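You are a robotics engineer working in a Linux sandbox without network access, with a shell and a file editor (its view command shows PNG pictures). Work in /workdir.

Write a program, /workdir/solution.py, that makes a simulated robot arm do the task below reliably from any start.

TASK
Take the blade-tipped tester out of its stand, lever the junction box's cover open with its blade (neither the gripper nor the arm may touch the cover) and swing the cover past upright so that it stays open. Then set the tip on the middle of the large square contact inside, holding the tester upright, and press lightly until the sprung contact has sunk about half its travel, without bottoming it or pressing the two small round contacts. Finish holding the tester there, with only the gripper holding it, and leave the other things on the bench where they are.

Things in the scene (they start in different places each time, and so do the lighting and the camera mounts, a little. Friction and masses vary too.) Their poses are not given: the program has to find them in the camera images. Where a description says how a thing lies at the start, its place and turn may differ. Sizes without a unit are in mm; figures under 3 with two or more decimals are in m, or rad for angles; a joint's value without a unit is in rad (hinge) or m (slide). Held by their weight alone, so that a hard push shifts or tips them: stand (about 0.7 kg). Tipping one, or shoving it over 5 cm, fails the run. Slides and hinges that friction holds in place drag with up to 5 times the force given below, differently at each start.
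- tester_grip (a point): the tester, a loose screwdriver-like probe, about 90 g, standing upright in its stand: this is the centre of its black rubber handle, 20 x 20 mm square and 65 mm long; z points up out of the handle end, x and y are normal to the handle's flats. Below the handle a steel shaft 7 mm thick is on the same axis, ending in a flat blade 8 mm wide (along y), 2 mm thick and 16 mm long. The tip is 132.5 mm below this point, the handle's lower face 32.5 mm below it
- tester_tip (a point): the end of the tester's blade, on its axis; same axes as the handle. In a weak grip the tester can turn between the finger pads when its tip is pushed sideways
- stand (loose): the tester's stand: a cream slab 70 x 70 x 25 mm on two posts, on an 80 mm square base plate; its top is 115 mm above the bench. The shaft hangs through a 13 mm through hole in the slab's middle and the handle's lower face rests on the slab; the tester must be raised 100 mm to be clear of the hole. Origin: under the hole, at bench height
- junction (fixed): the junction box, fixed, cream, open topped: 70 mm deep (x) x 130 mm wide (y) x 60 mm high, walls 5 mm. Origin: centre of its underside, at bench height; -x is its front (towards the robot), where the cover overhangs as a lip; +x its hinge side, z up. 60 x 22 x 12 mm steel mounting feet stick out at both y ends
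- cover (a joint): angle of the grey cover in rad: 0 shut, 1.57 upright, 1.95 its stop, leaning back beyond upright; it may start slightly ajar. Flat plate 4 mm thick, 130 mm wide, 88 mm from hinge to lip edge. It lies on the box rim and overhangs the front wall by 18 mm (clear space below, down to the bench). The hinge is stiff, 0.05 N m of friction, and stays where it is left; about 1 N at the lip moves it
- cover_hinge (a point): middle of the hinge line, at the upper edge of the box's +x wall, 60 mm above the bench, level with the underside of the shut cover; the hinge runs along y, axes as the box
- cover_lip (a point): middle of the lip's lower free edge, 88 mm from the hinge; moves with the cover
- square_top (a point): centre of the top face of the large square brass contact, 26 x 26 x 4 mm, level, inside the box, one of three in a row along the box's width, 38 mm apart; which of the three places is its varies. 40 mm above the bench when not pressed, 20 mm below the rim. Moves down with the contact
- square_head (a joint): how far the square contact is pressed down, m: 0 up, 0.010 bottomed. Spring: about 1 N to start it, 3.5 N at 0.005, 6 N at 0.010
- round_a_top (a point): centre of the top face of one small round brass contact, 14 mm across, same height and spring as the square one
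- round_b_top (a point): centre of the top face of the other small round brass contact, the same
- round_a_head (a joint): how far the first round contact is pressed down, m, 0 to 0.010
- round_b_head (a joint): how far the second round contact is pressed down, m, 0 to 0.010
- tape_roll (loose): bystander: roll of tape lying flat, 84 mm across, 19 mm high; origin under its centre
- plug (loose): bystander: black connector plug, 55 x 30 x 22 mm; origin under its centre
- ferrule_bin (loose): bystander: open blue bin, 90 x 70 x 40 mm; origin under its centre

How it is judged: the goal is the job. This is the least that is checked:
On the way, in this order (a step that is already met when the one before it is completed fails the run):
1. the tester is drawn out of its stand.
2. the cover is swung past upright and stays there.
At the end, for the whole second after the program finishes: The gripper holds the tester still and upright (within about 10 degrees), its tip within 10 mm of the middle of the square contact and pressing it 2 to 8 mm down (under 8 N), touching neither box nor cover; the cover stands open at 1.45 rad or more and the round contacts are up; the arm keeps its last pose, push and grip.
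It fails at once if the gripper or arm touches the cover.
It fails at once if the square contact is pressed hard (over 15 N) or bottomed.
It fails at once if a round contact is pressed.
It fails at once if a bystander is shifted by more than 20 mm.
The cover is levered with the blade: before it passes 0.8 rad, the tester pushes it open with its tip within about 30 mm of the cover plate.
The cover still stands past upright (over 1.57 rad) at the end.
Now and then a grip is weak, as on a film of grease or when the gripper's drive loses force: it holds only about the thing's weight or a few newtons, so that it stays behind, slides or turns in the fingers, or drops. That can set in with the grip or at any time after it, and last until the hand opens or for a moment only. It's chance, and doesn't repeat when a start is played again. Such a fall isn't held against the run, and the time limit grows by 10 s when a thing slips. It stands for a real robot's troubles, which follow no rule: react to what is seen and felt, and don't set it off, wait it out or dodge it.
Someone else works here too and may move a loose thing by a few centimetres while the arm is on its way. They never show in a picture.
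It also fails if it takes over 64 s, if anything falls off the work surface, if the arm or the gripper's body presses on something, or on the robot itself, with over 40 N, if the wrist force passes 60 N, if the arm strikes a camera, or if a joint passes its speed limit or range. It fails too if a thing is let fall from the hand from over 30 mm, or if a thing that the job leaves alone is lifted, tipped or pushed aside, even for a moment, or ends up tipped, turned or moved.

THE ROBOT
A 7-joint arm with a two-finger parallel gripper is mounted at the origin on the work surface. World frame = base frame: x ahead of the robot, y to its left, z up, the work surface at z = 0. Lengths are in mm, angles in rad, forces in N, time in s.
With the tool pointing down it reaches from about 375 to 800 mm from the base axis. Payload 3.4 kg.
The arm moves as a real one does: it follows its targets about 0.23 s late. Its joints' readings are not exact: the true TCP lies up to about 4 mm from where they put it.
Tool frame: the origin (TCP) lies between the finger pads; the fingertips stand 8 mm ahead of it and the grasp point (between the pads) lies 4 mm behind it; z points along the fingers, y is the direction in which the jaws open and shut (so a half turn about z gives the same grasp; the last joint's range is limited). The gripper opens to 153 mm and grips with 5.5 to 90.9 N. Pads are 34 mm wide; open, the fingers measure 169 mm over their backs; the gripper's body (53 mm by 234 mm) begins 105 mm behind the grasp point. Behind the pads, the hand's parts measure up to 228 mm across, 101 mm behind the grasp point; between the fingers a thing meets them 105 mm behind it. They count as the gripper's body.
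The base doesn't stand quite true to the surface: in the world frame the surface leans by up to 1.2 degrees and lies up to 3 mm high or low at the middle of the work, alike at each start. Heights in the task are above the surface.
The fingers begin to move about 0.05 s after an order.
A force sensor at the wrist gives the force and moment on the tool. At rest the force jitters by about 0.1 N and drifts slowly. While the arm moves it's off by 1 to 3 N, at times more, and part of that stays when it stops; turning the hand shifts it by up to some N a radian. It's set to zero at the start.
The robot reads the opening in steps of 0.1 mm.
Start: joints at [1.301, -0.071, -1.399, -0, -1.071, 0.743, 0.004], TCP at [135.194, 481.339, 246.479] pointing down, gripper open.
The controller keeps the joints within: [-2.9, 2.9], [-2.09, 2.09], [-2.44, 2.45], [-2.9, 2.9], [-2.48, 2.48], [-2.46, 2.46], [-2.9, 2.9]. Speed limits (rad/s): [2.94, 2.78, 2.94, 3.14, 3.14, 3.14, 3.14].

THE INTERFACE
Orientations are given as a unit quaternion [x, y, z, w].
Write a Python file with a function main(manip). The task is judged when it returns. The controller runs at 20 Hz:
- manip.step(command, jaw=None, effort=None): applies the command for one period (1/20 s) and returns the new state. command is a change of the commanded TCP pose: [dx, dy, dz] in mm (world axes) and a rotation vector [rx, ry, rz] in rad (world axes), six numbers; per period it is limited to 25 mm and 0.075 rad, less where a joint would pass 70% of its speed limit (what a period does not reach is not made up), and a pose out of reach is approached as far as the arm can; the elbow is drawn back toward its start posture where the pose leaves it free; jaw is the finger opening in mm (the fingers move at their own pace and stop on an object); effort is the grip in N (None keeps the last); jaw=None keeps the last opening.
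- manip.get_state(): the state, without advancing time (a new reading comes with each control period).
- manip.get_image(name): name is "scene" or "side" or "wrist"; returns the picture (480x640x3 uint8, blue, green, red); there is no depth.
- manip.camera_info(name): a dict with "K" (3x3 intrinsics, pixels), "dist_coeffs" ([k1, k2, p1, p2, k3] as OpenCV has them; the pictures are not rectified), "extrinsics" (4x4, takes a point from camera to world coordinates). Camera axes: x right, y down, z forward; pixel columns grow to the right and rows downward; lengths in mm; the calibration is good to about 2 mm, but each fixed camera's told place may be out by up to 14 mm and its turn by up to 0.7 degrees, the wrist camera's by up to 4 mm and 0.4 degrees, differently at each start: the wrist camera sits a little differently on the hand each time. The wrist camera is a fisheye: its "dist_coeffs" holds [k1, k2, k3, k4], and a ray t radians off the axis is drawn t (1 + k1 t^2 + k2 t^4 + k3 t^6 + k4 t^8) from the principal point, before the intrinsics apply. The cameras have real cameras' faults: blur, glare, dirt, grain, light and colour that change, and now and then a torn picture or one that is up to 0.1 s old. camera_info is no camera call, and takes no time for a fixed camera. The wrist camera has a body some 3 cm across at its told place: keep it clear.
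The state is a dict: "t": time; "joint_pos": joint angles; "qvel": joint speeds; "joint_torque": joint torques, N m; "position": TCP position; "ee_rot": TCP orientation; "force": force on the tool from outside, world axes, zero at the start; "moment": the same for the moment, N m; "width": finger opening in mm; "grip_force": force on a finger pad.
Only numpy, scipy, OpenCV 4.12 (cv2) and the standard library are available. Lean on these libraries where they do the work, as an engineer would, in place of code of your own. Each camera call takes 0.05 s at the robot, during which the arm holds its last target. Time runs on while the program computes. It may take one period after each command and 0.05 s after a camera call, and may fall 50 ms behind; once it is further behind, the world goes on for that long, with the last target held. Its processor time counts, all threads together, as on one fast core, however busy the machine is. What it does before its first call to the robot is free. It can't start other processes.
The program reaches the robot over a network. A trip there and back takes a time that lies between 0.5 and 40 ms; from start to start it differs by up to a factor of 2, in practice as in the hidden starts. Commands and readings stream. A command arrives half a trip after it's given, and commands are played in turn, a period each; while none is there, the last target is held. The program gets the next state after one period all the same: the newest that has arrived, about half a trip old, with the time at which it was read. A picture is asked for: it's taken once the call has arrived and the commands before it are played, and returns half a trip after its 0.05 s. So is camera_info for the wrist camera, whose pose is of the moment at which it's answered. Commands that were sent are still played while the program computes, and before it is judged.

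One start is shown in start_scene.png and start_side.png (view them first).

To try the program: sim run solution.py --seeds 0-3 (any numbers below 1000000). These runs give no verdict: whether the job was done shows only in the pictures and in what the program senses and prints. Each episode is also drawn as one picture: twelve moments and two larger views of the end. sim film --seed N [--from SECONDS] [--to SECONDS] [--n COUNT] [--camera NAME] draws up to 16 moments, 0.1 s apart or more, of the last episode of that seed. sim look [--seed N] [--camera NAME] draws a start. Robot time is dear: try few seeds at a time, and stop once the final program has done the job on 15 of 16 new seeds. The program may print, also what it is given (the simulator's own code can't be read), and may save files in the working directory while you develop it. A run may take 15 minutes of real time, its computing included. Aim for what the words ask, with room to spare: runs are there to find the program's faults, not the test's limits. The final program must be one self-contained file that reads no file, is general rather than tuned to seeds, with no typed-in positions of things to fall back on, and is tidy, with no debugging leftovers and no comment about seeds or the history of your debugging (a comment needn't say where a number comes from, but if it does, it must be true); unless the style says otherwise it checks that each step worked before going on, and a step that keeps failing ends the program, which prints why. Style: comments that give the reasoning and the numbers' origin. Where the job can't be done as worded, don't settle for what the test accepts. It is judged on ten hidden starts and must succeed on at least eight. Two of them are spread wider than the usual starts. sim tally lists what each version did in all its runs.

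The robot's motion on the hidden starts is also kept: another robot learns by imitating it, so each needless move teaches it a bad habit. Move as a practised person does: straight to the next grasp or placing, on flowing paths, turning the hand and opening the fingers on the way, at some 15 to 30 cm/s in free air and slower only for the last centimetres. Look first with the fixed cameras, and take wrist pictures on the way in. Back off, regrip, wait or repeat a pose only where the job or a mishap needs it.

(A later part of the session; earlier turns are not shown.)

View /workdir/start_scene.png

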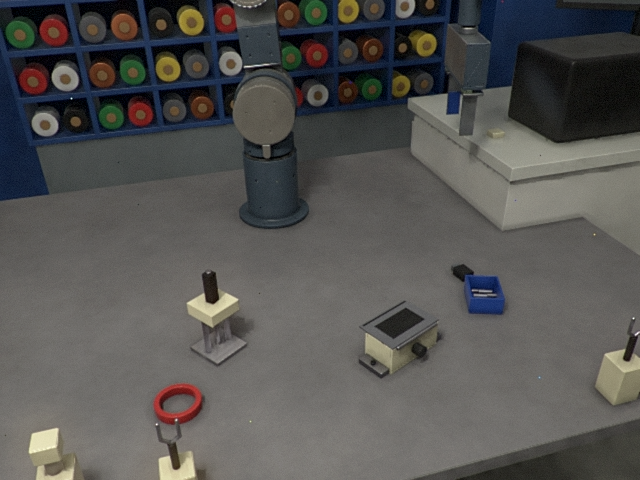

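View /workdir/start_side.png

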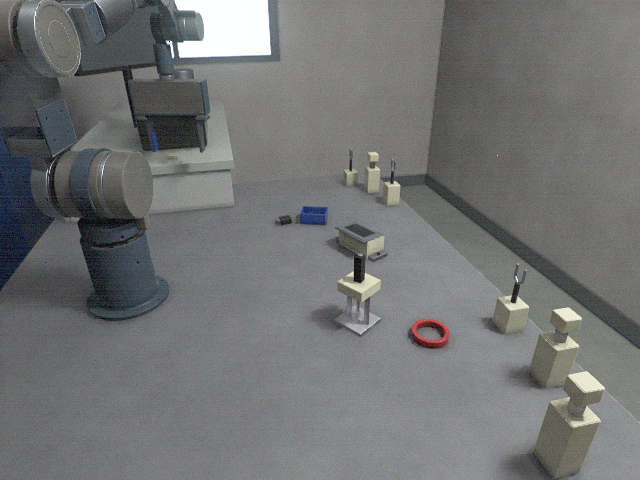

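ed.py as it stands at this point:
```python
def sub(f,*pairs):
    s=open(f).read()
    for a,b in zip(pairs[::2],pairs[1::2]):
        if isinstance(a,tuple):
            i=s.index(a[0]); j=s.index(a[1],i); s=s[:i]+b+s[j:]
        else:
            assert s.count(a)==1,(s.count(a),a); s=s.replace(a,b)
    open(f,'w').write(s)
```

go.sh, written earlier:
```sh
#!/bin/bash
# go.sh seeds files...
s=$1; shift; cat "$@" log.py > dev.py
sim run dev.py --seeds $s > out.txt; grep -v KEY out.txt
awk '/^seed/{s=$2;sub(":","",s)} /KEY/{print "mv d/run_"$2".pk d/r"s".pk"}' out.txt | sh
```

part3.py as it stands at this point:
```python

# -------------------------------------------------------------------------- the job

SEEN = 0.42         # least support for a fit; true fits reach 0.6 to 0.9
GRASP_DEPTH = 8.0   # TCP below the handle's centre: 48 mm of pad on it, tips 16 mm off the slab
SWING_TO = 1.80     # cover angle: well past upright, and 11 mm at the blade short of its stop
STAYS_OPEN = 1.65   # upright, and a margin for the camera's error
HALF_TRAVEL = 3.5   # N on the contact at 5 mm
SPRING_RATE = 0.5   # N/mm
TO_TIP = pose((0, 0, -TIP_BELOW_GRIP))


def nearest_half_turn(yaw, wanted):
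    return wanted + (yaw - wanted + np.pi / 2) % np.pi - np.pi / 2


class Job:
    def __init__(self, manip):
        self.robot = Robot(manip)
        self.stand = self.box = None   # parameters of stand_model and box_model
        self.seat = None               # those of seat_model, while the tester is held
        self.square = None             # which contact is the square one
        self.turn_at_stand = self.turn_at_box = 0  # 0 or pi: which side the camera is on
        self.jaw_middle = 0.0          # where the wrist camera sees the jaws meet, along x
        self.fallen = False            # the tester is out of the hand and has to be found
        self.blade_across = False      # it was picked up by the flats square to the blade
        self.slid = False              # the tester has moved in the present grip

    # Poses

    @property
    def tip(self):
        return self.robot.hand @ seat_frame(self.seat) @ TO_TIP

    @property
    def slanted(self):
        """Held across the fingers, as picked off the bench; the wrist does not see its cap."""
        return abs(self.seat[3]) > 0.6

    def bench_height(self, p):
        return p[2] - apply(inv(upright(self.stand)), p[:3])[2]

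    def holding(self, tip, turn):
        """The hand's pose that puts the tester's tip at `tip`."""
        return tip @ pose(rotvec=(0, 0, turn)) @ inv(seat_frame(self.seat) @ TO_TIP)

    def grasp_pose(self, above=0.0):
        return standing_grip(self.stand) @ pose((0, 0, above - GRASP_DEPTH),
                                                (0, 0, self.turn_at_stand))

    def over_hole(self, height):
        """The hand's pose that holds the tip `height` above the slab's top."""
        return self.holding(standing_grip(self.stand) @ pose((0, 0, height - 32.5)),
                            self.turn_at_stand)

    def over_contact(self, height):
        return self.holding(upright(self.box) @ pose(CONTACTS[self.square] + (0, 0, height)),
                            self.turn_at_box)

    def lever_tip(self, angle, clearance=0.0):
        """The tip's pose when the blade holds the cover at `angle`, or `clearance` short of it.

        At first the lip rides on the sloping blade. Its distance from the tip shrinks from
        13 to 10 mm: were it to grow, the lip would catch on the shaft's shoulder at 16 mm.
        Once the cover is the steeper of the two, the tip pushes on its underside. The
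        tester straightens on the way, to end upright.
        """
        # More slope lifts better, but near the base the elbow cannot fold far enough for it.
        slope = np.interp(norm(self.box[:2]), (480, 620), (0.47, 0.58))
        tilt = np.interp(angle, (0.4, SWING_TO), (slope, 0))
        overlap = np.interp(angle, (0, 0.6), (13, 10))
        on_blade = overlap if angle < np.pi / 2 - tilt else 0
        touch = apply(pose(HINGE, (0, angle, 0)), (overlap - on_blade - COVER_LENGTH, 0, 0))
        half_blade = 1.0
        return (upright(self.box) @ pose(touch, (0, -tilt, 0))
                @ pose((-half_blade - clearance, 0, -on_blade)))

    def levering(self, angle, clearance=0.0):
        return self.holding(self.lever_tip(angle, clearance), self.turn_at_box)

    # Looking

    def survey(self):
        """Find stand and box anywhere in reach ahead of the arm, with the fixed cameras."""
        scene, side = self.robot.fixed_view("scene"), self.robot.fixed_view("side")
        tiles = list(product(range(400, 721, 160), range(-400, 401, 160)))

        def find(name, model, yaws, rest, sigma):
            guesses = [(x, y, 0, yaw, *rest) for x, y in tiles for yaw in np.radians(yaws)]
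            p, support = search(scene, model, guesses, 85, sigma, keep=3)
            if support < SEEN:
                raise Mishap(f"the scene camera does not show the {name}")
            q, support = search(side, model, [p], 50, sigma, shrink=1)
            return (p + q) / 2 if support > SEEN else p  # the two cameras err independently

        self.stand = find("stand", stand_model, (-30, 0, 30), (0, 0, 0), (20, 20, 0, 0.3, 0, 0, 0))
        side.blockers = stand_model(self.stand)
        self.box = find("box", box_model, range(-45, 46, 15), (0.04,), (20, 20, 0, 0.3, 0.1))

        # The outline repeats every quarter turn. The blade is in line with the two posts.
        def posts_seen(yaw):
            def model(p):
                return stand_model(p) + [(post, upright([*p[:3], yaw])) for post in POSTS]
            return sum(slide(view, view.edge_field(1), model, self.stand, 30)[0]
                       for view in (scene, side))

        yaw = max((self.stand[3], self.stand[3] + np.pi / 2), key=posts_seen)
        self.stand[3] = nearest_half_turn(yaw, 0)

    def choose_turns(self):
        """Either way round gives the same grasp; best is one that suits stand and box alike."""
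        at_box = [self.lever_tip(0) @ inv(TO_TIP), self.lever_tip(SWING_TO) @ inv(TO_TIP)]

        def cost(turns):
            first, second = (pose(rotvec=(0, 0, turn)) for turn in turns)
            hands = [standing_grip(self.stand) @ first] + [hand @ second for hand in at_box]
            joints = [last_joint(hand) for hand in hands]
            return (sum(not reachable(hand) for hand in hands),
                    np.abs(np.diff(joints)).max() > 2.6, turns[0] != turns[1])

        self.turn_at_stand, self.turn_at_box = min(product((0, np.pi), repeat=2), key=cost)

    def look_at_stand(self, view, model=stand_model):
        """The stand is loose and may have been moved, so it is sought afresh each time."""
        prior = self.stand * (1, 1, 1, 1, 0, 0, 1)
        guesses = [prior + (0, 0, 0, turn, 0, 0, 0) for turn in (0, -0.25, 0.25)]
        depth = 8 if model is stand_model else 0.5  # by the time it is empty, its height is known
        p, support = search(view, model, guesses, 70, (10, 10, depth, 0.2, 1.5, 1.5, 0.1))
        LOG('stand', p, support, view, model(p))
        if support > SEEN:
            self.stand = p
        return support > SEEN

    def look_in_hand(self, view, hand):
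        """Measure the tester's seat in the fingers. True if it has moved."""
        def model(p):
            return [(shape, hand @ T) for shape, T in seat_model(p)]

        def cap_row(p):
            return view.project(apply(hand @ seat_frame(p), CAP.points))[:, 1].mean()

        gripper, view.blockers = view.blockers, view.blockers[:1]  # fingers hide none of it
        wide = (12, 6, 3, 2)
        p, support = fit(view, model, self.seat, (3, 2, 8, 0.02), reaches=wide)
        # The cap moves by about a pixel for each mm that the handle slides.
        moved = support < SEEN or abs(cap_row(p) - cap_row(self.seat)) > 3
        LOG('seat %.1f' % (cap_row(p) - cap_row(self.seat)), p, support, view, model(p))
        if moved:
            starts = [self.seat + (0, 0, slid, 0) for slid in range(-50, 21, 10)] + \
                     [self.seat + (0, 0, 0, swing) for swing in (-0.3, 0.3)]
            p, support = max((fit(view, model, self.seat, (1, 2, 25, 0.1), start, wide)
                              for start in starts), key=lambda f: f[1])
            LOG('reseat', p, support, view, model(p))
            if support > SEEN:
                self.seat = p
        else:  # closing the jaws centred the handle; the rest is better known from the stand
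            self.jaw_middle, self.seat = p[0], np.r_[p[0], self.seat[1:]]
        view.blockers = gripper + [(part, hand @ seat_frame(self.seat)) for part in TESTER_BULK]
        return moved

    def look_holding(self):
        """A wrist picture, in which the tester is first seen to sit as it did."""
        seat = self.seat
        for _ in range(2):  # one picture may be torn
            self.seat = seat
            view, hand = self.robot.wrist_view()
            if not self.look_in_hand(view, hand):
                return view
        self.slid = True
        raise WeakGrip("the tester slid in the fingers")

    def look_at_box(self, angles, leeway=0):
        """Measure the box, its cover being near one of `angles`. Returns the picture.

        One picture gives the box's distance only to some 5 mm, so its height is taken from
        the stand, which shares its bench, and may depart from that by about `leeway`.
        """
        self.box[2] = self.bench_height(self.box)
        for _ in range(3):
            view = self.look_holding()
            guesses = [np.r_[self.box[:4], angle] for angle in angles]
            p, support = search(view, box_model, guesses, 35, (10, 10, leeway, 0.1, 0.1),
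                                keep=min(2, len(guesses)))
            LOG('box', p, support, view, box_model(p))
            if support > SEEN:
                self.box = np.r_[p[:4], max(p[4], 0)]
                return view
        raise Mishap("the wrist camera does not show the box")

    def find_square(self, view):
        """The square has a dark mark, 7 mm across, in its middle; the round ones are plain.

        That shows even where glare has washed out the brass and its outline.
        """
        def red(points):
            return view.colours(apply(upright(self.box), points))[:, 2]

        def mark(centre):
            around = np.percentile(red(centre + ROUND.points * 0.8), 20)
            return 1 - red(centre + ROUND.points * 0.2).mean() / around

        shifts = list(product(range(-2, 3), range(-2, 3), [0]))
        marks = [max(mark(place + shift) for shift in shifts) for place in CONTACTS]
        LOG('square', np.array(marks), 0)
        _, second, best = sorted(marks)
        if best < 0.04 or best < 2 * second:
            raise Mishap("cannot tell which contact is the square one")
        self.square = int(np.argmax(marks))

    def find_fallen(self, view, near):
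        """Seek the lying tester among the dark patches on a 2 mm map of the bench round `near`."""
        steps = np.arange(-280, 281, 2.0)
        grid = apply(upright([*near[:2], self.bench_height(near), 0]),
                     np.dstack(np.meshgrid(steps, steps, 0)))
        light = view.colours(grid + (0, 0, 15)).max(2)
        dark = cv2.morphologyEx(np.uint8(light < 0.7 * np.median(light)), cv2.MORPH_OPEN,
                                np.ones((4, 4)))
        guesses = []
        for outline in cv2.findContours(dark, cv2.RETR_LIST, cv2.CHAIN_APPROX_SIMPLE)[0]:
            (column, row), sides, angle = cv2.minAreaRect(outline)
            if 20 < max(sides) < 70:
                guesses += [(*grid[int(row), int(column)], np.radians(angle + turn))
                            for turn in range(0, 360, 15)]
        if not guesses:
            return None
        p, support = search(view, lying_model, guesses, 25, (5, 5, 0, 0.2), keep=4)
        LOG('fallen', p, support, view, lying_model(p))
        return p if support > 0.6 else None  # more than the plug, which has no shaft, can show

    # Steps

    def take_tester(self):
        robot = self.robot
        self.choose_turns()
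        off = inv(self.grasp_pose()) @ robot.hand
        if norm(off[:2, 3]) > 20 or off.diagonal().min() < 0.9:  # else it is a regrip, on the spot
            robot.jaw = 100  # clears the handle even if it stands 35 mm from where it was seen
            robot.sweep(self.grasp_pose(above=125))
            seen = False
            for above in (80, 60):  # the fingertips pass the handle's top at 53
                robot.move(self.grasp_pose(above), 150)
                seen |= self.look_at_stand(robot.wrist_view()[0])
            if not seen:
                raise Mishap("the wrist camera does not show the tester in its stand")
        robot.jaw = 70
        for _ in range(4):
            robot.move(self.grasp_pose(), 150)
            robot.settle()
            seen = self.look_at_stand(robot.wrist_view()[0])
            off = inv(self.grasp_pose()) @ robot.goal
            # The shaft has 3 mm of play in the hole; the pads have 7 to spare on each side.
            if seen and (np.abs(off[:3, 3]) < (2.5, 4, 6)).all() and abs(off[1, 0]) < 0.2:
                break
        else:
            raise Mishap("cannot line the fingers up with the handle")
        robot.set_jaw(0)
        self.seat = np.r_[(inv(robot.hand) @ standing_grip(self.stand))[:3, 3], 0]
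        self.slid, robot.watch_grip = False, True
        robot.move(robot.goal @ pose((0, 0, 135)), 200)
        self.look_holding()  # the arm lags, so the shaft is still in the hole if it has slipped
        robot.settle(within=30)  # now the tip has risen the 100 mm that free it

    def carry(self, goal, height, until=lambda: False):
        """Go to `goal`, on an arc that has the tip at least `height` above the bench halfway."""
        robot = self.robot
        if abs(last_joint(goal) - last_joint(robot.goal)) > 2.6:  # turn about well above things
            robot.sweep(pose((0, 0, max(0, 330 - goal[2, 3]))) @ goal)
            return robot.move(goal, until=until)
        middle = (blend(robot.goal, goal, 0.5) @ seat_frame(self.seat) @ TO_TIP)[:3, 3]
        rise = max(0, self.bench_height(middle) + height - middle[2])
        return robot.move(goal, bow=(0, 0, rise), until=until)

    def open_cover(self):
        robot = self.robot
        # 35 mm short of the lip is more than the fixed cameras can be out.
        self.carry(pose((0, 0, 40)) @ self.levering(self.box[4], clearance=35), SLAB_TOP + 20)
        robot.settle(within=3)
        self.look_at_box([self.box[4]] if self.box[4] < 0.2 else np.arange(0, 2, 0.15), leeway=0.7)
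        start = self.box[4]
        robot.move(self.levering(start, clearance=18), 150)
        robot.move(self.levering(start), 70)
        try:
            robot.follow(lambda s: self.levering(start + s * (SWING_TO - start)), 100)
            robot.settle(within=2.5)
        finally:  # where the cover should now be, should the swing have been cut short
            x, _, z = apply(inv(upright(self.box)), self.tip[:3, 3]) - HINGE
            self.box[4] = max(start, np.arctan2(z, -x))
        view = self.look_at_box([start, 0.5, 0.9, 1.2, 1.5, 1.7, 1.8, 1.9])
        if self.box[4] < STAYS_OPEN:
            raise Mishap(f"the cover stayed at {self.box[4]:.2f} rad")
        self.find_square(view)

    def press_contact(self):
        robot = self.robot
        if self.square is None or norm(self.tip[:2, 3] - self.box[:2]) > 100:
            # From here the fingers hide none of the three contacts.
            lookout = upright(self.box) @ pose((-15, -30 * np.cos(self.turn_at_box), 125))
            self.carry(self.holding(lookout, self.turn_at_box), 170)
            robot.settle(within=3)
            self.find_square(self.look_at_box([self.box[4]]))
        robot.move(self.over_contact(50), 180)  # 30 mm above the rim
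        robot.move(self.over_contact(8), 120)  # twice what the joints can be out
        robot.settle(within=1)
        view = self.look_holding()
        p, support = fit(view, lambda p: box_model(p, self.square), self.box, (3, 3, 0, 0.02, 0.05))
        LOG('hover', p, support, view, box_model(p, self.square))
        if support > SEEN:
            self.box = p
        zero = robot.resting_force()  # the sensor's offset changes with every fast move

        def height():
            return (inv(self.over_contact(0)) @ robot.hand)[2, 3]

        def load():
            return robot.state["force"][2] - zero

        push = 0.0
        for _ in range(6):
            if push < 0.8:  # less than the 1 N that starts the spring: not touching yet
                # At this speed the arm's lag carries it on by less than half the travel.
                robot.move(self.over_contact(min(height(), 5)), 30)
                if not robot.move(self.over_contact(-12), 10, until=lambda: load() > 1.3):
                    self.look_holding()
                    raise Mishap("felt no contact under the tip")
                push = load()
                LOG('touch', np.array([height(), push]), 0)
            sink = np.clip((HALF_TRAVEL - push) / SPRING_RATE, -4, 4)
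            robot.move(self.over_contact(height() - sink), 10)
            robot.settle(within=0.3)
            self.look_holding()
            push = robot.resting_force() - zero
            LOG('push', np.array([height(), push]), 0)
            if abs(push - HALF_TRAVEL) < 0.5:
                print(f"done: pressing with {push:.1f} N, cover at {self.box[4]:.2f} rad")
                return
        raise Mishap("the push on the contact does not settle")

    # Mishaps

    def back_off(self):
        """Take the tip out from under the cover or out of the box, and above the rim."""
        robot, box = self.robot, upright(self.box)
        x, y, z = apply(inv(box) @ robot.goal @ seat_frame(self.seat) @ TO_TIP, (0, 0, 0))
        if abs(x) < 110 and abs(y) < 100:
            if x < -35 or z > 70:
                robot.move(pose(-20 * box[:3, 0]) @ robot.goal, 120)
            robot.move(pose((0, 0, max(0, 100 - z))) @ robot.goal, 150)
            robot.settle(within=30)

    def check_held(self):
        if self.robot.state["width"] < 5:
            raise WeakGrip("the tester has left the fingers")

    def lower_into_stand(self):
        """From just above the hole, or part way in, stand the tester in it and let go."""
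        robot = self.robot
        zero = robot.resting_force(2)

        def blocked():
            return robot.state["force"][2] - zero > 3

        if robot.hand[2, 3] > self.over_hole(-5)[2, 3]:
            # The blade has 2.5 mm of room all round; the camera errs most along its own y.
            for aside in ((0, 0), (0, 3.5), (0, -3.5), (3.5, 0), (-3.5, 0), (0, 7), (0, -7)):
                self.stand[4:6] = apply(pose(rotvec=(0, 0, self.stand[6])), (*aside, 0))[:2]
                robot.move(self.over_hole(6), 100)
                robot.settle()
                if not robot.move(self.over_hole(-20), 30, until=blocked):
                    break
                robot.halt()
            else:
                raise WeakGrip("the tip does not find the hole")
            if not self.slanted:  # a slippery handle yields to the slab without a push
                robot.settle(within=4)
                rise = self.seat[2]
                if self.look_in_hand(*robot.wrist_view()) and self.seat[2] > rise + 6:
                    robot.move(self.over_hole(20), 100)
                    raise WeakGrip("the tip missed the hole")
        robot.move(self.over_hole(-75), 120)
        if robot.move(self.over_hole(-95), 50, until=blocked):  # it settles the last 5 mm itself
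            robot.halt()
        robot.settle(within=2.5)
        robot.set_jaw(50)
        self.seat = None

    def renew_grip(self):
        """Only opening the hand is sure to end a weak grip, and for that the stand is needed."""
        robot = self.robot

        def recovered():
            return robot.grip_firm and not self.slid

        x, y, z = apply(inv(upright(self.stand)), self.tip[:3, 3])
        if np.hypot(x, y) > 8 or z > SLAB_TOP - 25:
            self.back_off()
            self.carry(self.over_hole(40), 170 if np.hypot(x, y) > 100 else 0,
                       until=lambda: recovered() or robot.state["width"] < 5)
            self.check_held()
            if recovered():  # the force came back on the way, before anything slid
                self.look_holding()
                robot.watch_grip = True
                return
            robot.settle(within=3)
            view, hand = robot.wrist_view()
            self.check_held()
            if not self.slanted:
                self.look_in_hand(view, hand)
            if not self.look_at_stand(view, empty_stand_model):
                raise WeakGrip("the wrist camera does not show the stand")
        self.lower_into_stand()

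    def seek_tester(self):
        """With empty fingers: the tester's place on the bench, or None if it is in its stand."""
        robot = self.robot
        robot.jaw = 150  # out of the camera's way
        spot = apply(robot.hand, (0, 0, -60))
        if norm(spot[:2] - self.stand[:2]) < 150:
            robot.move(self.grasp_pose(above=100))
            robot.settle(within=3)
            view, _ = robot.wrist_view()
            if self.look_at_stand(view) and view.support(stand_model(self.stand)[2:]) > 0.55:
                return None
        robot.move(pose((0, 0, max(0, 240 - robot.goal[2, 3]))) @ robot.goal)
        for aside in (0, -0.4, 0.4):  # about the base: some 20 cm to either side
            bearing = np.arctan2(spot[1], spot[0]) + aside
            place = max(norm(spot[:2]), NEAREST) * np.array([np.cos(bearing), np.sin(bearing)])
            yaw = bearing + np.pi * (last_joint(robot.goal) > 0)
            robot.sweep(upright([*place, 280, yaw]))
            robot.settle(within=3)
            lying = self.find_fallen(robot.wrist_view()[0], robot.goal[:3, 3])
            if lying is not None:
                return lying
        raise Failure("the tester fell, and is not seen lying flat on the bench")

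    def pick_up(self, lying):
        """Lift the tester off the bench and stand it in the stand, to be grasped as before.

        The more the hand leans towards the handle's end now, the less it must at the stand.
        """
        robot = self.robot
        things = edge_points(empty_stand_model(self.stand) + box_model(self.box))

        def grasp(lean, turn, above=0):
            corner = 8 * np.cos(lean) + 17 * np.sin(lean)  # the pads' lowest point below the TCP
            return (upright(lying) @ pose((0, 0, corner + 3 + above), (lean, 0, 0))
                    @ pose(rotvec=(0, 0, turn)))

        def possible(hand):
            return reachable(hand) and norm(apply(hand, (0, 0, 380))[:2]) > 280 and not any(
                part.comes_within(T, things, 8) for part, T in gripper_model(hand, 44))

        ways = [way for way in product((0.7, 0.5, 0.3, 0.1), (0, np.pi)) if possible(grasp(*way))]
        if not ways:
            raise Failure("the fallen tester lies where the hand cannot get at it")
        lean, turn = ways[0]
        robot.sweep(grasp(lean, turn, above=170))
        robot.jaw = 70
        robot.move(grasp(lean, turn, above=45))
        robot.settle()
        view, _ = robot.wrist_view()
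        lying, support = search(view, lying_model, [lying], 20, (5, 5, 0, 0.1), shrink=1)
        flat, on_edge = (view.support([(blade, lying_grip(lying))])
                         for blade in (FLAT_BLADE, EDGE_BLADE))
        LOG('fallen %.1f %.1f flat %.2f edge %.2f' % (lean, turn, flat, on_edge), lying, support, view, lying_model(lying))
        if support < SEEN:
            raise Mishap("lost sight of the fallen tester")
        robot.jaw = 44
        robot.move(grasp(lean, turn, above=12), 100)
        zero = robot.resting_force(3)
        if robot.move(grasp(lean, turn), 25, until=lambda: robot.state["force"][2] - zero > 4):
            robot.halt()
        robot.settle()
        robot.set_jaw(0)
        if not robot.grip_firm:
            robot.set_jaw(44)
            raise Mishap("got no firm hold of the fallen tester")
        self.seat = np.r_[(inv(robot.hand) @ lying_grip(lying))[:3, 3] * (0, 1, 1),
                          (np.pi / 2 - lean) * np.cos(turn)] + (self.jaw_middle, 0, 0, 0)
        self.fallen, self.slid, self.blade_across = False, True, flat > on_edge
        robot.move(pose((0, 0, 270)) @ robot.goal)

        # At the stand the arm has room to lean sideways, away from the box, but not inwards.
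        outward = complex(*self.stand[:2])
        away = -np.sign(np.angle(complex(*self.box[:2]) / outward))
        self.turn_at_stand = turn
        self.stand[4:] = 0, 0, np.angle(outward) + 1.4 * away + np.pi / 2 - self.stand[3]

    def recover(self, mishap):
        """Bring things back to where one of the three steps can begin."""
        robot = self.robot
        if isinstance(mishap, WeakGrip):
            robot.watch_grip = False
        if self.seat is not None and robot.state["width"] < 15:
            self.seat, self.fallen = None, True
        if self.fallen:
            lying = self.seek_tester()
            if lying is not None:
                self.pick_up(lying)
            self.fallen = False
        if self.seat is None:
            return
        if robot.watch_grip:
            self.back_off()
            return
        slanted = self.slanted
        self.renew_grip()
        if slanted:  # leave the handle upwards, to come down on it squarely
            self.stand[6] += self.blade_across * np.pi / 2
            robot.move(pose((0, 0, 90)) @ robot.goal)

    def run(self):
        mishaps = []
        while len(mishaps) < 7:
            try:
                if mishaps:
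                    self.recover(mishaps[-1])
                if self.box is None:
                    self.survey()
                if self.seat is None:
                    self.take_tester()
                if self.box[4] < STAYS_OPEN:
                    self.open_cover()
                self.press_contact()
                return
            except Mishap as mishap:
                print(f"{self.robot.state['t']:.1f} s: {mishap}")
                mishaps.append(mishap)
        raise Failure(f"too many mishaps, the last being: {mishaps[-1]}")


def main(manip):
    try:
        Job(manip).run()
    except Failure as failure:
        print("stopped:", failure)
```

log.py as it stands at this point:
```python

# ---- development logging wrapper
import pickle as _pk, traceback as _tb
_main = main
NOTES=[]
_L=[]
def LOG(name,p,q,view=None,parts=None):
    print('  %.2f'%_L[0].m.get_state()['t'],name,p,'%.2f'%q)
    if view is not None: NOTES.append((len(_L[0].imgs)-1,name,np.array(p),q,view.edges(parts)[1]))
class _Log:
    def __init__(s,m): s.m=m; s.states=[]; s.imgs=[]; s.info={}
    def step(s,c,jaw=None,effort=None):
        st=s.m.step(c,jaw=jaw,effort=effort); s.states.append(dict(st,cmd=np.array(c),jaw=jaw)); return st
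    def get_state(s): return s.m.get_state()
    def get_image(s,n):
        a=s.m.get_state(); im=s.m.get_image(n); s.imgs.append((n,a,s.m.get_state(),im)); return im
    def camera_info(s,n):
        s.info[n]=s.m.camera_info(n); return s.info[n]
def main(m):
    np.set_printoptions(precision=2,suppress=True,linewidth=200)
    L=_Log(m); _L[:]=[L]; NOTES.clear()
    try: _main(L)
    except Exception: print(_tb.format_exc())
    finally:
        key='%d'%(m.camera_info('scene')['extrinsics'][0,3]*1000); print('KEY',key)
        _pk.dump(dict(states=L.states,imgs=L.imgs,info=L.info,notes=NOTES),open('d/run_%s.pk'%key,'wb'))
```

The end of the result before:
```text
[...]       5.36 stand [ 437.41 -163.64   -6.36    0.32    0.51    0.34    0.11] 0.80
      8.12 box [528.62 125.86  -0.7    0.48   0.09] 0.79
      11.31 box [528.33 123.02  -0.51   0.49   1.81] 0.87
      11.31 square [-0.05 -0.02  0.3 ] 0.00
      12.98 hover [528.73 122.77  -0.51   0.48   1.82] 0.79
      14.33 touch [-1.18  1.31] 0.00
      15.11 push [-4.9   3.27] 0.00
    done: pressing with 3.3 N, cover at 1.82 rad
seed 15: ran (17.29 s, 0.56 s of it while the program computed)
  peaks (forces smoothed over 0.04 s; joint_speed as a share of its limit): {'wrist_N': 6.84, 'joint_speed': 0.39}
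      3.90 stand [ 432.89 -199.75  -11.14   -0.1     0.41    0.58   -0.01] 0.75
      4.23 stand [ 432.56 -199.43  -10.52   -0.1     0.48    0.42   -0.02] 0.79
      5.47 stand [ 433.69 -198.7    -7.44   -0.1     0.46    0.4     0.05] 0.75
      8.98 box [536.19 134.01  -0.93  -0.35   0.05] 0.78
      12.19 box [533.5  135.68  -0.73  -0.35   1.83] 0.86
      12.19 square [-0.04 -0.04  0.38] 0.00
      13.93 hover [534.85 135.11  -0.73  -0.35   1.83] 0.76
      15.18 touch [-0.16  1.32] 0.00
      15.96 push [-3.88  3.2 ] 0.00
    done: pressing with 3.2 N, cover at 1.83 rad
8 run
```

```bash
cd /workdir; python3 - <<'E'
from ed import sub
sub('part3.py',"cap_row(self.seat)) > 3","cap_row(self.seat)) > 4",
"SPRING_RATE = 0.5   # N/mm","SPRING_RATE = 0.47  # N/mm: the contact's 0.5, softened by the give of the arm",
"SPRING_RATE, -4, 4)","SPRING_RATE, -4.5, 4.5)",
'''        robot.move(self.over_hole(-75), 120)
        if robot.move(self.over_hole(-95), 50, until=blocked):  # it settles the last 5 mm itself
            robot.halt()
''','''        for height, speed in ((-75, 120), (-95, 50)):  # it settles the last 5 mm by itself
            if above(height) and robot.move(self.over_hole(height), speed, until=blocked):
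                robot.halt()
''',"if robot.hand[2, 3] > self.over_hole(-5)[2, 3]:","if robot.hand[2, 3] > self.over_hole(-5)[2, 3]:  # not in the hole yet",
"if above(height) and robot.move(self.over_hole(height), speed, until=blocked):","goal = self.over_hole(height)\n            if goal[2, 3] < robot.goal[2, 3] and robot.move(goal, speed, until=blocked):")
sub('log.py',"        st=s.m.step(",'''        f=globals().get('FAULTS',{}).get('%d'%(s.info['scene']['extrinsics'][0,3]*1000))
        if f and s.m.get_state()['t']>f[1] and not getattr(s,'over',0):
            s.n=getattr(s,'n',0)+1
            if s.n==1: print('  INJECT',f)
            if f[0]=='weak':
                effort=5.5
                if jaw: s.over=1
            else:
                jaw=f[2]; s.over=s.n>=f[3]
        st=s.m.step(''')
E
cat > mkf.py <<'E'
import pickle,sys
F=eval(sys.argv[1])
open('faults.py','w').write('FAULTS=%r\n'%{'%d'%(pickle.load(open('d/s%d.pk'%k,'rb'))['scene'][0]['extrinsics'][0,3]*1000):v for k,v in F.items()})
E
python3 mkf.py "{2:('weak',10.6),3:('drop',7.7,30,8),8:('slide',8.3,20.3,2)}"; ./go.sh 2,3,8 part1.py part2.py part3.py faults.py | grep -v -e printed -e ' seat -\?[01]\.'
```

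```text
seed 2: stopped at 8.67 s: the force at the wrist passed 60 N (8.67 s, 0.44 s of it while the program computed)
  peaks (forces smoothed over 0.04 s; joint_speed as a share of its limit): {'wrist_N': 60.0, 'joint_speed': 0.27}
      4.23 stand [ 592.15 -254.09  -11.71    0.18    0.21    0.03    0.11] 0.85
      4.58 stand [ 592.21 -255.02  -12.17    0.18    0.23   -0.04    0.12] 0.85
      5.88 stand [ 593.34 -254.59  -10.73    0.19   -0.21   -0.41    0.19] 0.76
    6.5 s: the grip gave way
    7.4 s: met 37 N of resistance
    8.6 s: met 56 N of resistance
seed 3: ran (11.11 s, 0.55 s of it while the program computed)
  peaks (forces smoothed over 0.04 s; joint_speed as a share of its limit): {'wrist_N': 2.38, 'joint_speed': 0.41}
      3.88 stand [ 576.16 -161.27  -11.06    0.56    0.18   -0.      0.09] 0.88
      4.21 stand [ 575.94 -160.51  -10.2     0.56    0.26   -0.14    0.1 ] 0.88
      5.48 stand [ 576.15 -160.16   -6.1     0.56   -0.02   -0.36    0.13] 0.86
      INJECT ('drop', 7.7, 30, 8)
    7.8 s: the grip gave way
    8.4 s: the tester has left the fingers
      9.80 fallen [577.48 117.34  -1.38   3.22] 0.63
    stopped: the fallen tester lies where the hand cannot get at it
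seed 8: ran (27.54 s, 0.72 s of it while the program computed)
  peaks (forces smoothed over 0.04 s; joint_speed as a share of its limit): {'wrist_N': 5.63, 'joint_speed': 0.32}
      3.78 stand [ 499.66 -147.43  -12.79   -0.4     0.33    0.1    -0.13] 0.86
      4.17 stand [ 499.2  -146.88  -11.16   -0.4     0.33    0.17   -0.13] 0.83
      5.40 stand [ 499.27 -146.63   -8.21   -0.4     0.7    -0.02   -0.11] 0.75
      INJECT ('slide', 8.3, 20.3, 2)
    8.4 s: the grip gave way
      8.97 seat -4.8 [-0.81  0.07  6.64 -0.01] 0.72
      9.07 reseat [-1.17  2.55 13.9  -0.03] 0.83
      9.15 seat -4.8 [-0.83  0.13  6.82 -0.01] 0.70
      9.28 reseat [-1.14  2.4  13.43 -0.03] 0.83
    9.2 s: the tester slid in the fingers
      11.46 stand [ 500.02 -146.62   -8.11   -0.4     0.      0.     -0.11] 0.85
      15.82 stand [ 499.23 -146.57   -8.26   -0.4     0.68   -0.77   -0.1 ] 0.75
      19.04 box [606.09 192.35  -1.4    0.12   0.06] 0.86
      22.29 box [603.75 192.63  -1.41   0.13   1.84] 0.84
      22.29 square [-0.05 -0.03  0.39] 0.00
      24.07 hover [604.01 191.9   -1.41   0.12   1.84] 0.85
      25.38 touch [-0.63  1.34] 0.00
      26.21 push [-4.81  3.37] 0.00
    done: pressing with 3.4 N, cover at 1.84 rad
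seed 2 drawn, picture: /workdir/pics/film_43_2.png
seed 3 drawn, picture: /workdir/pics/film_43_3.png
seed 8 drawn, picture: /workdir/pics/film_43_8.png
3 run
```

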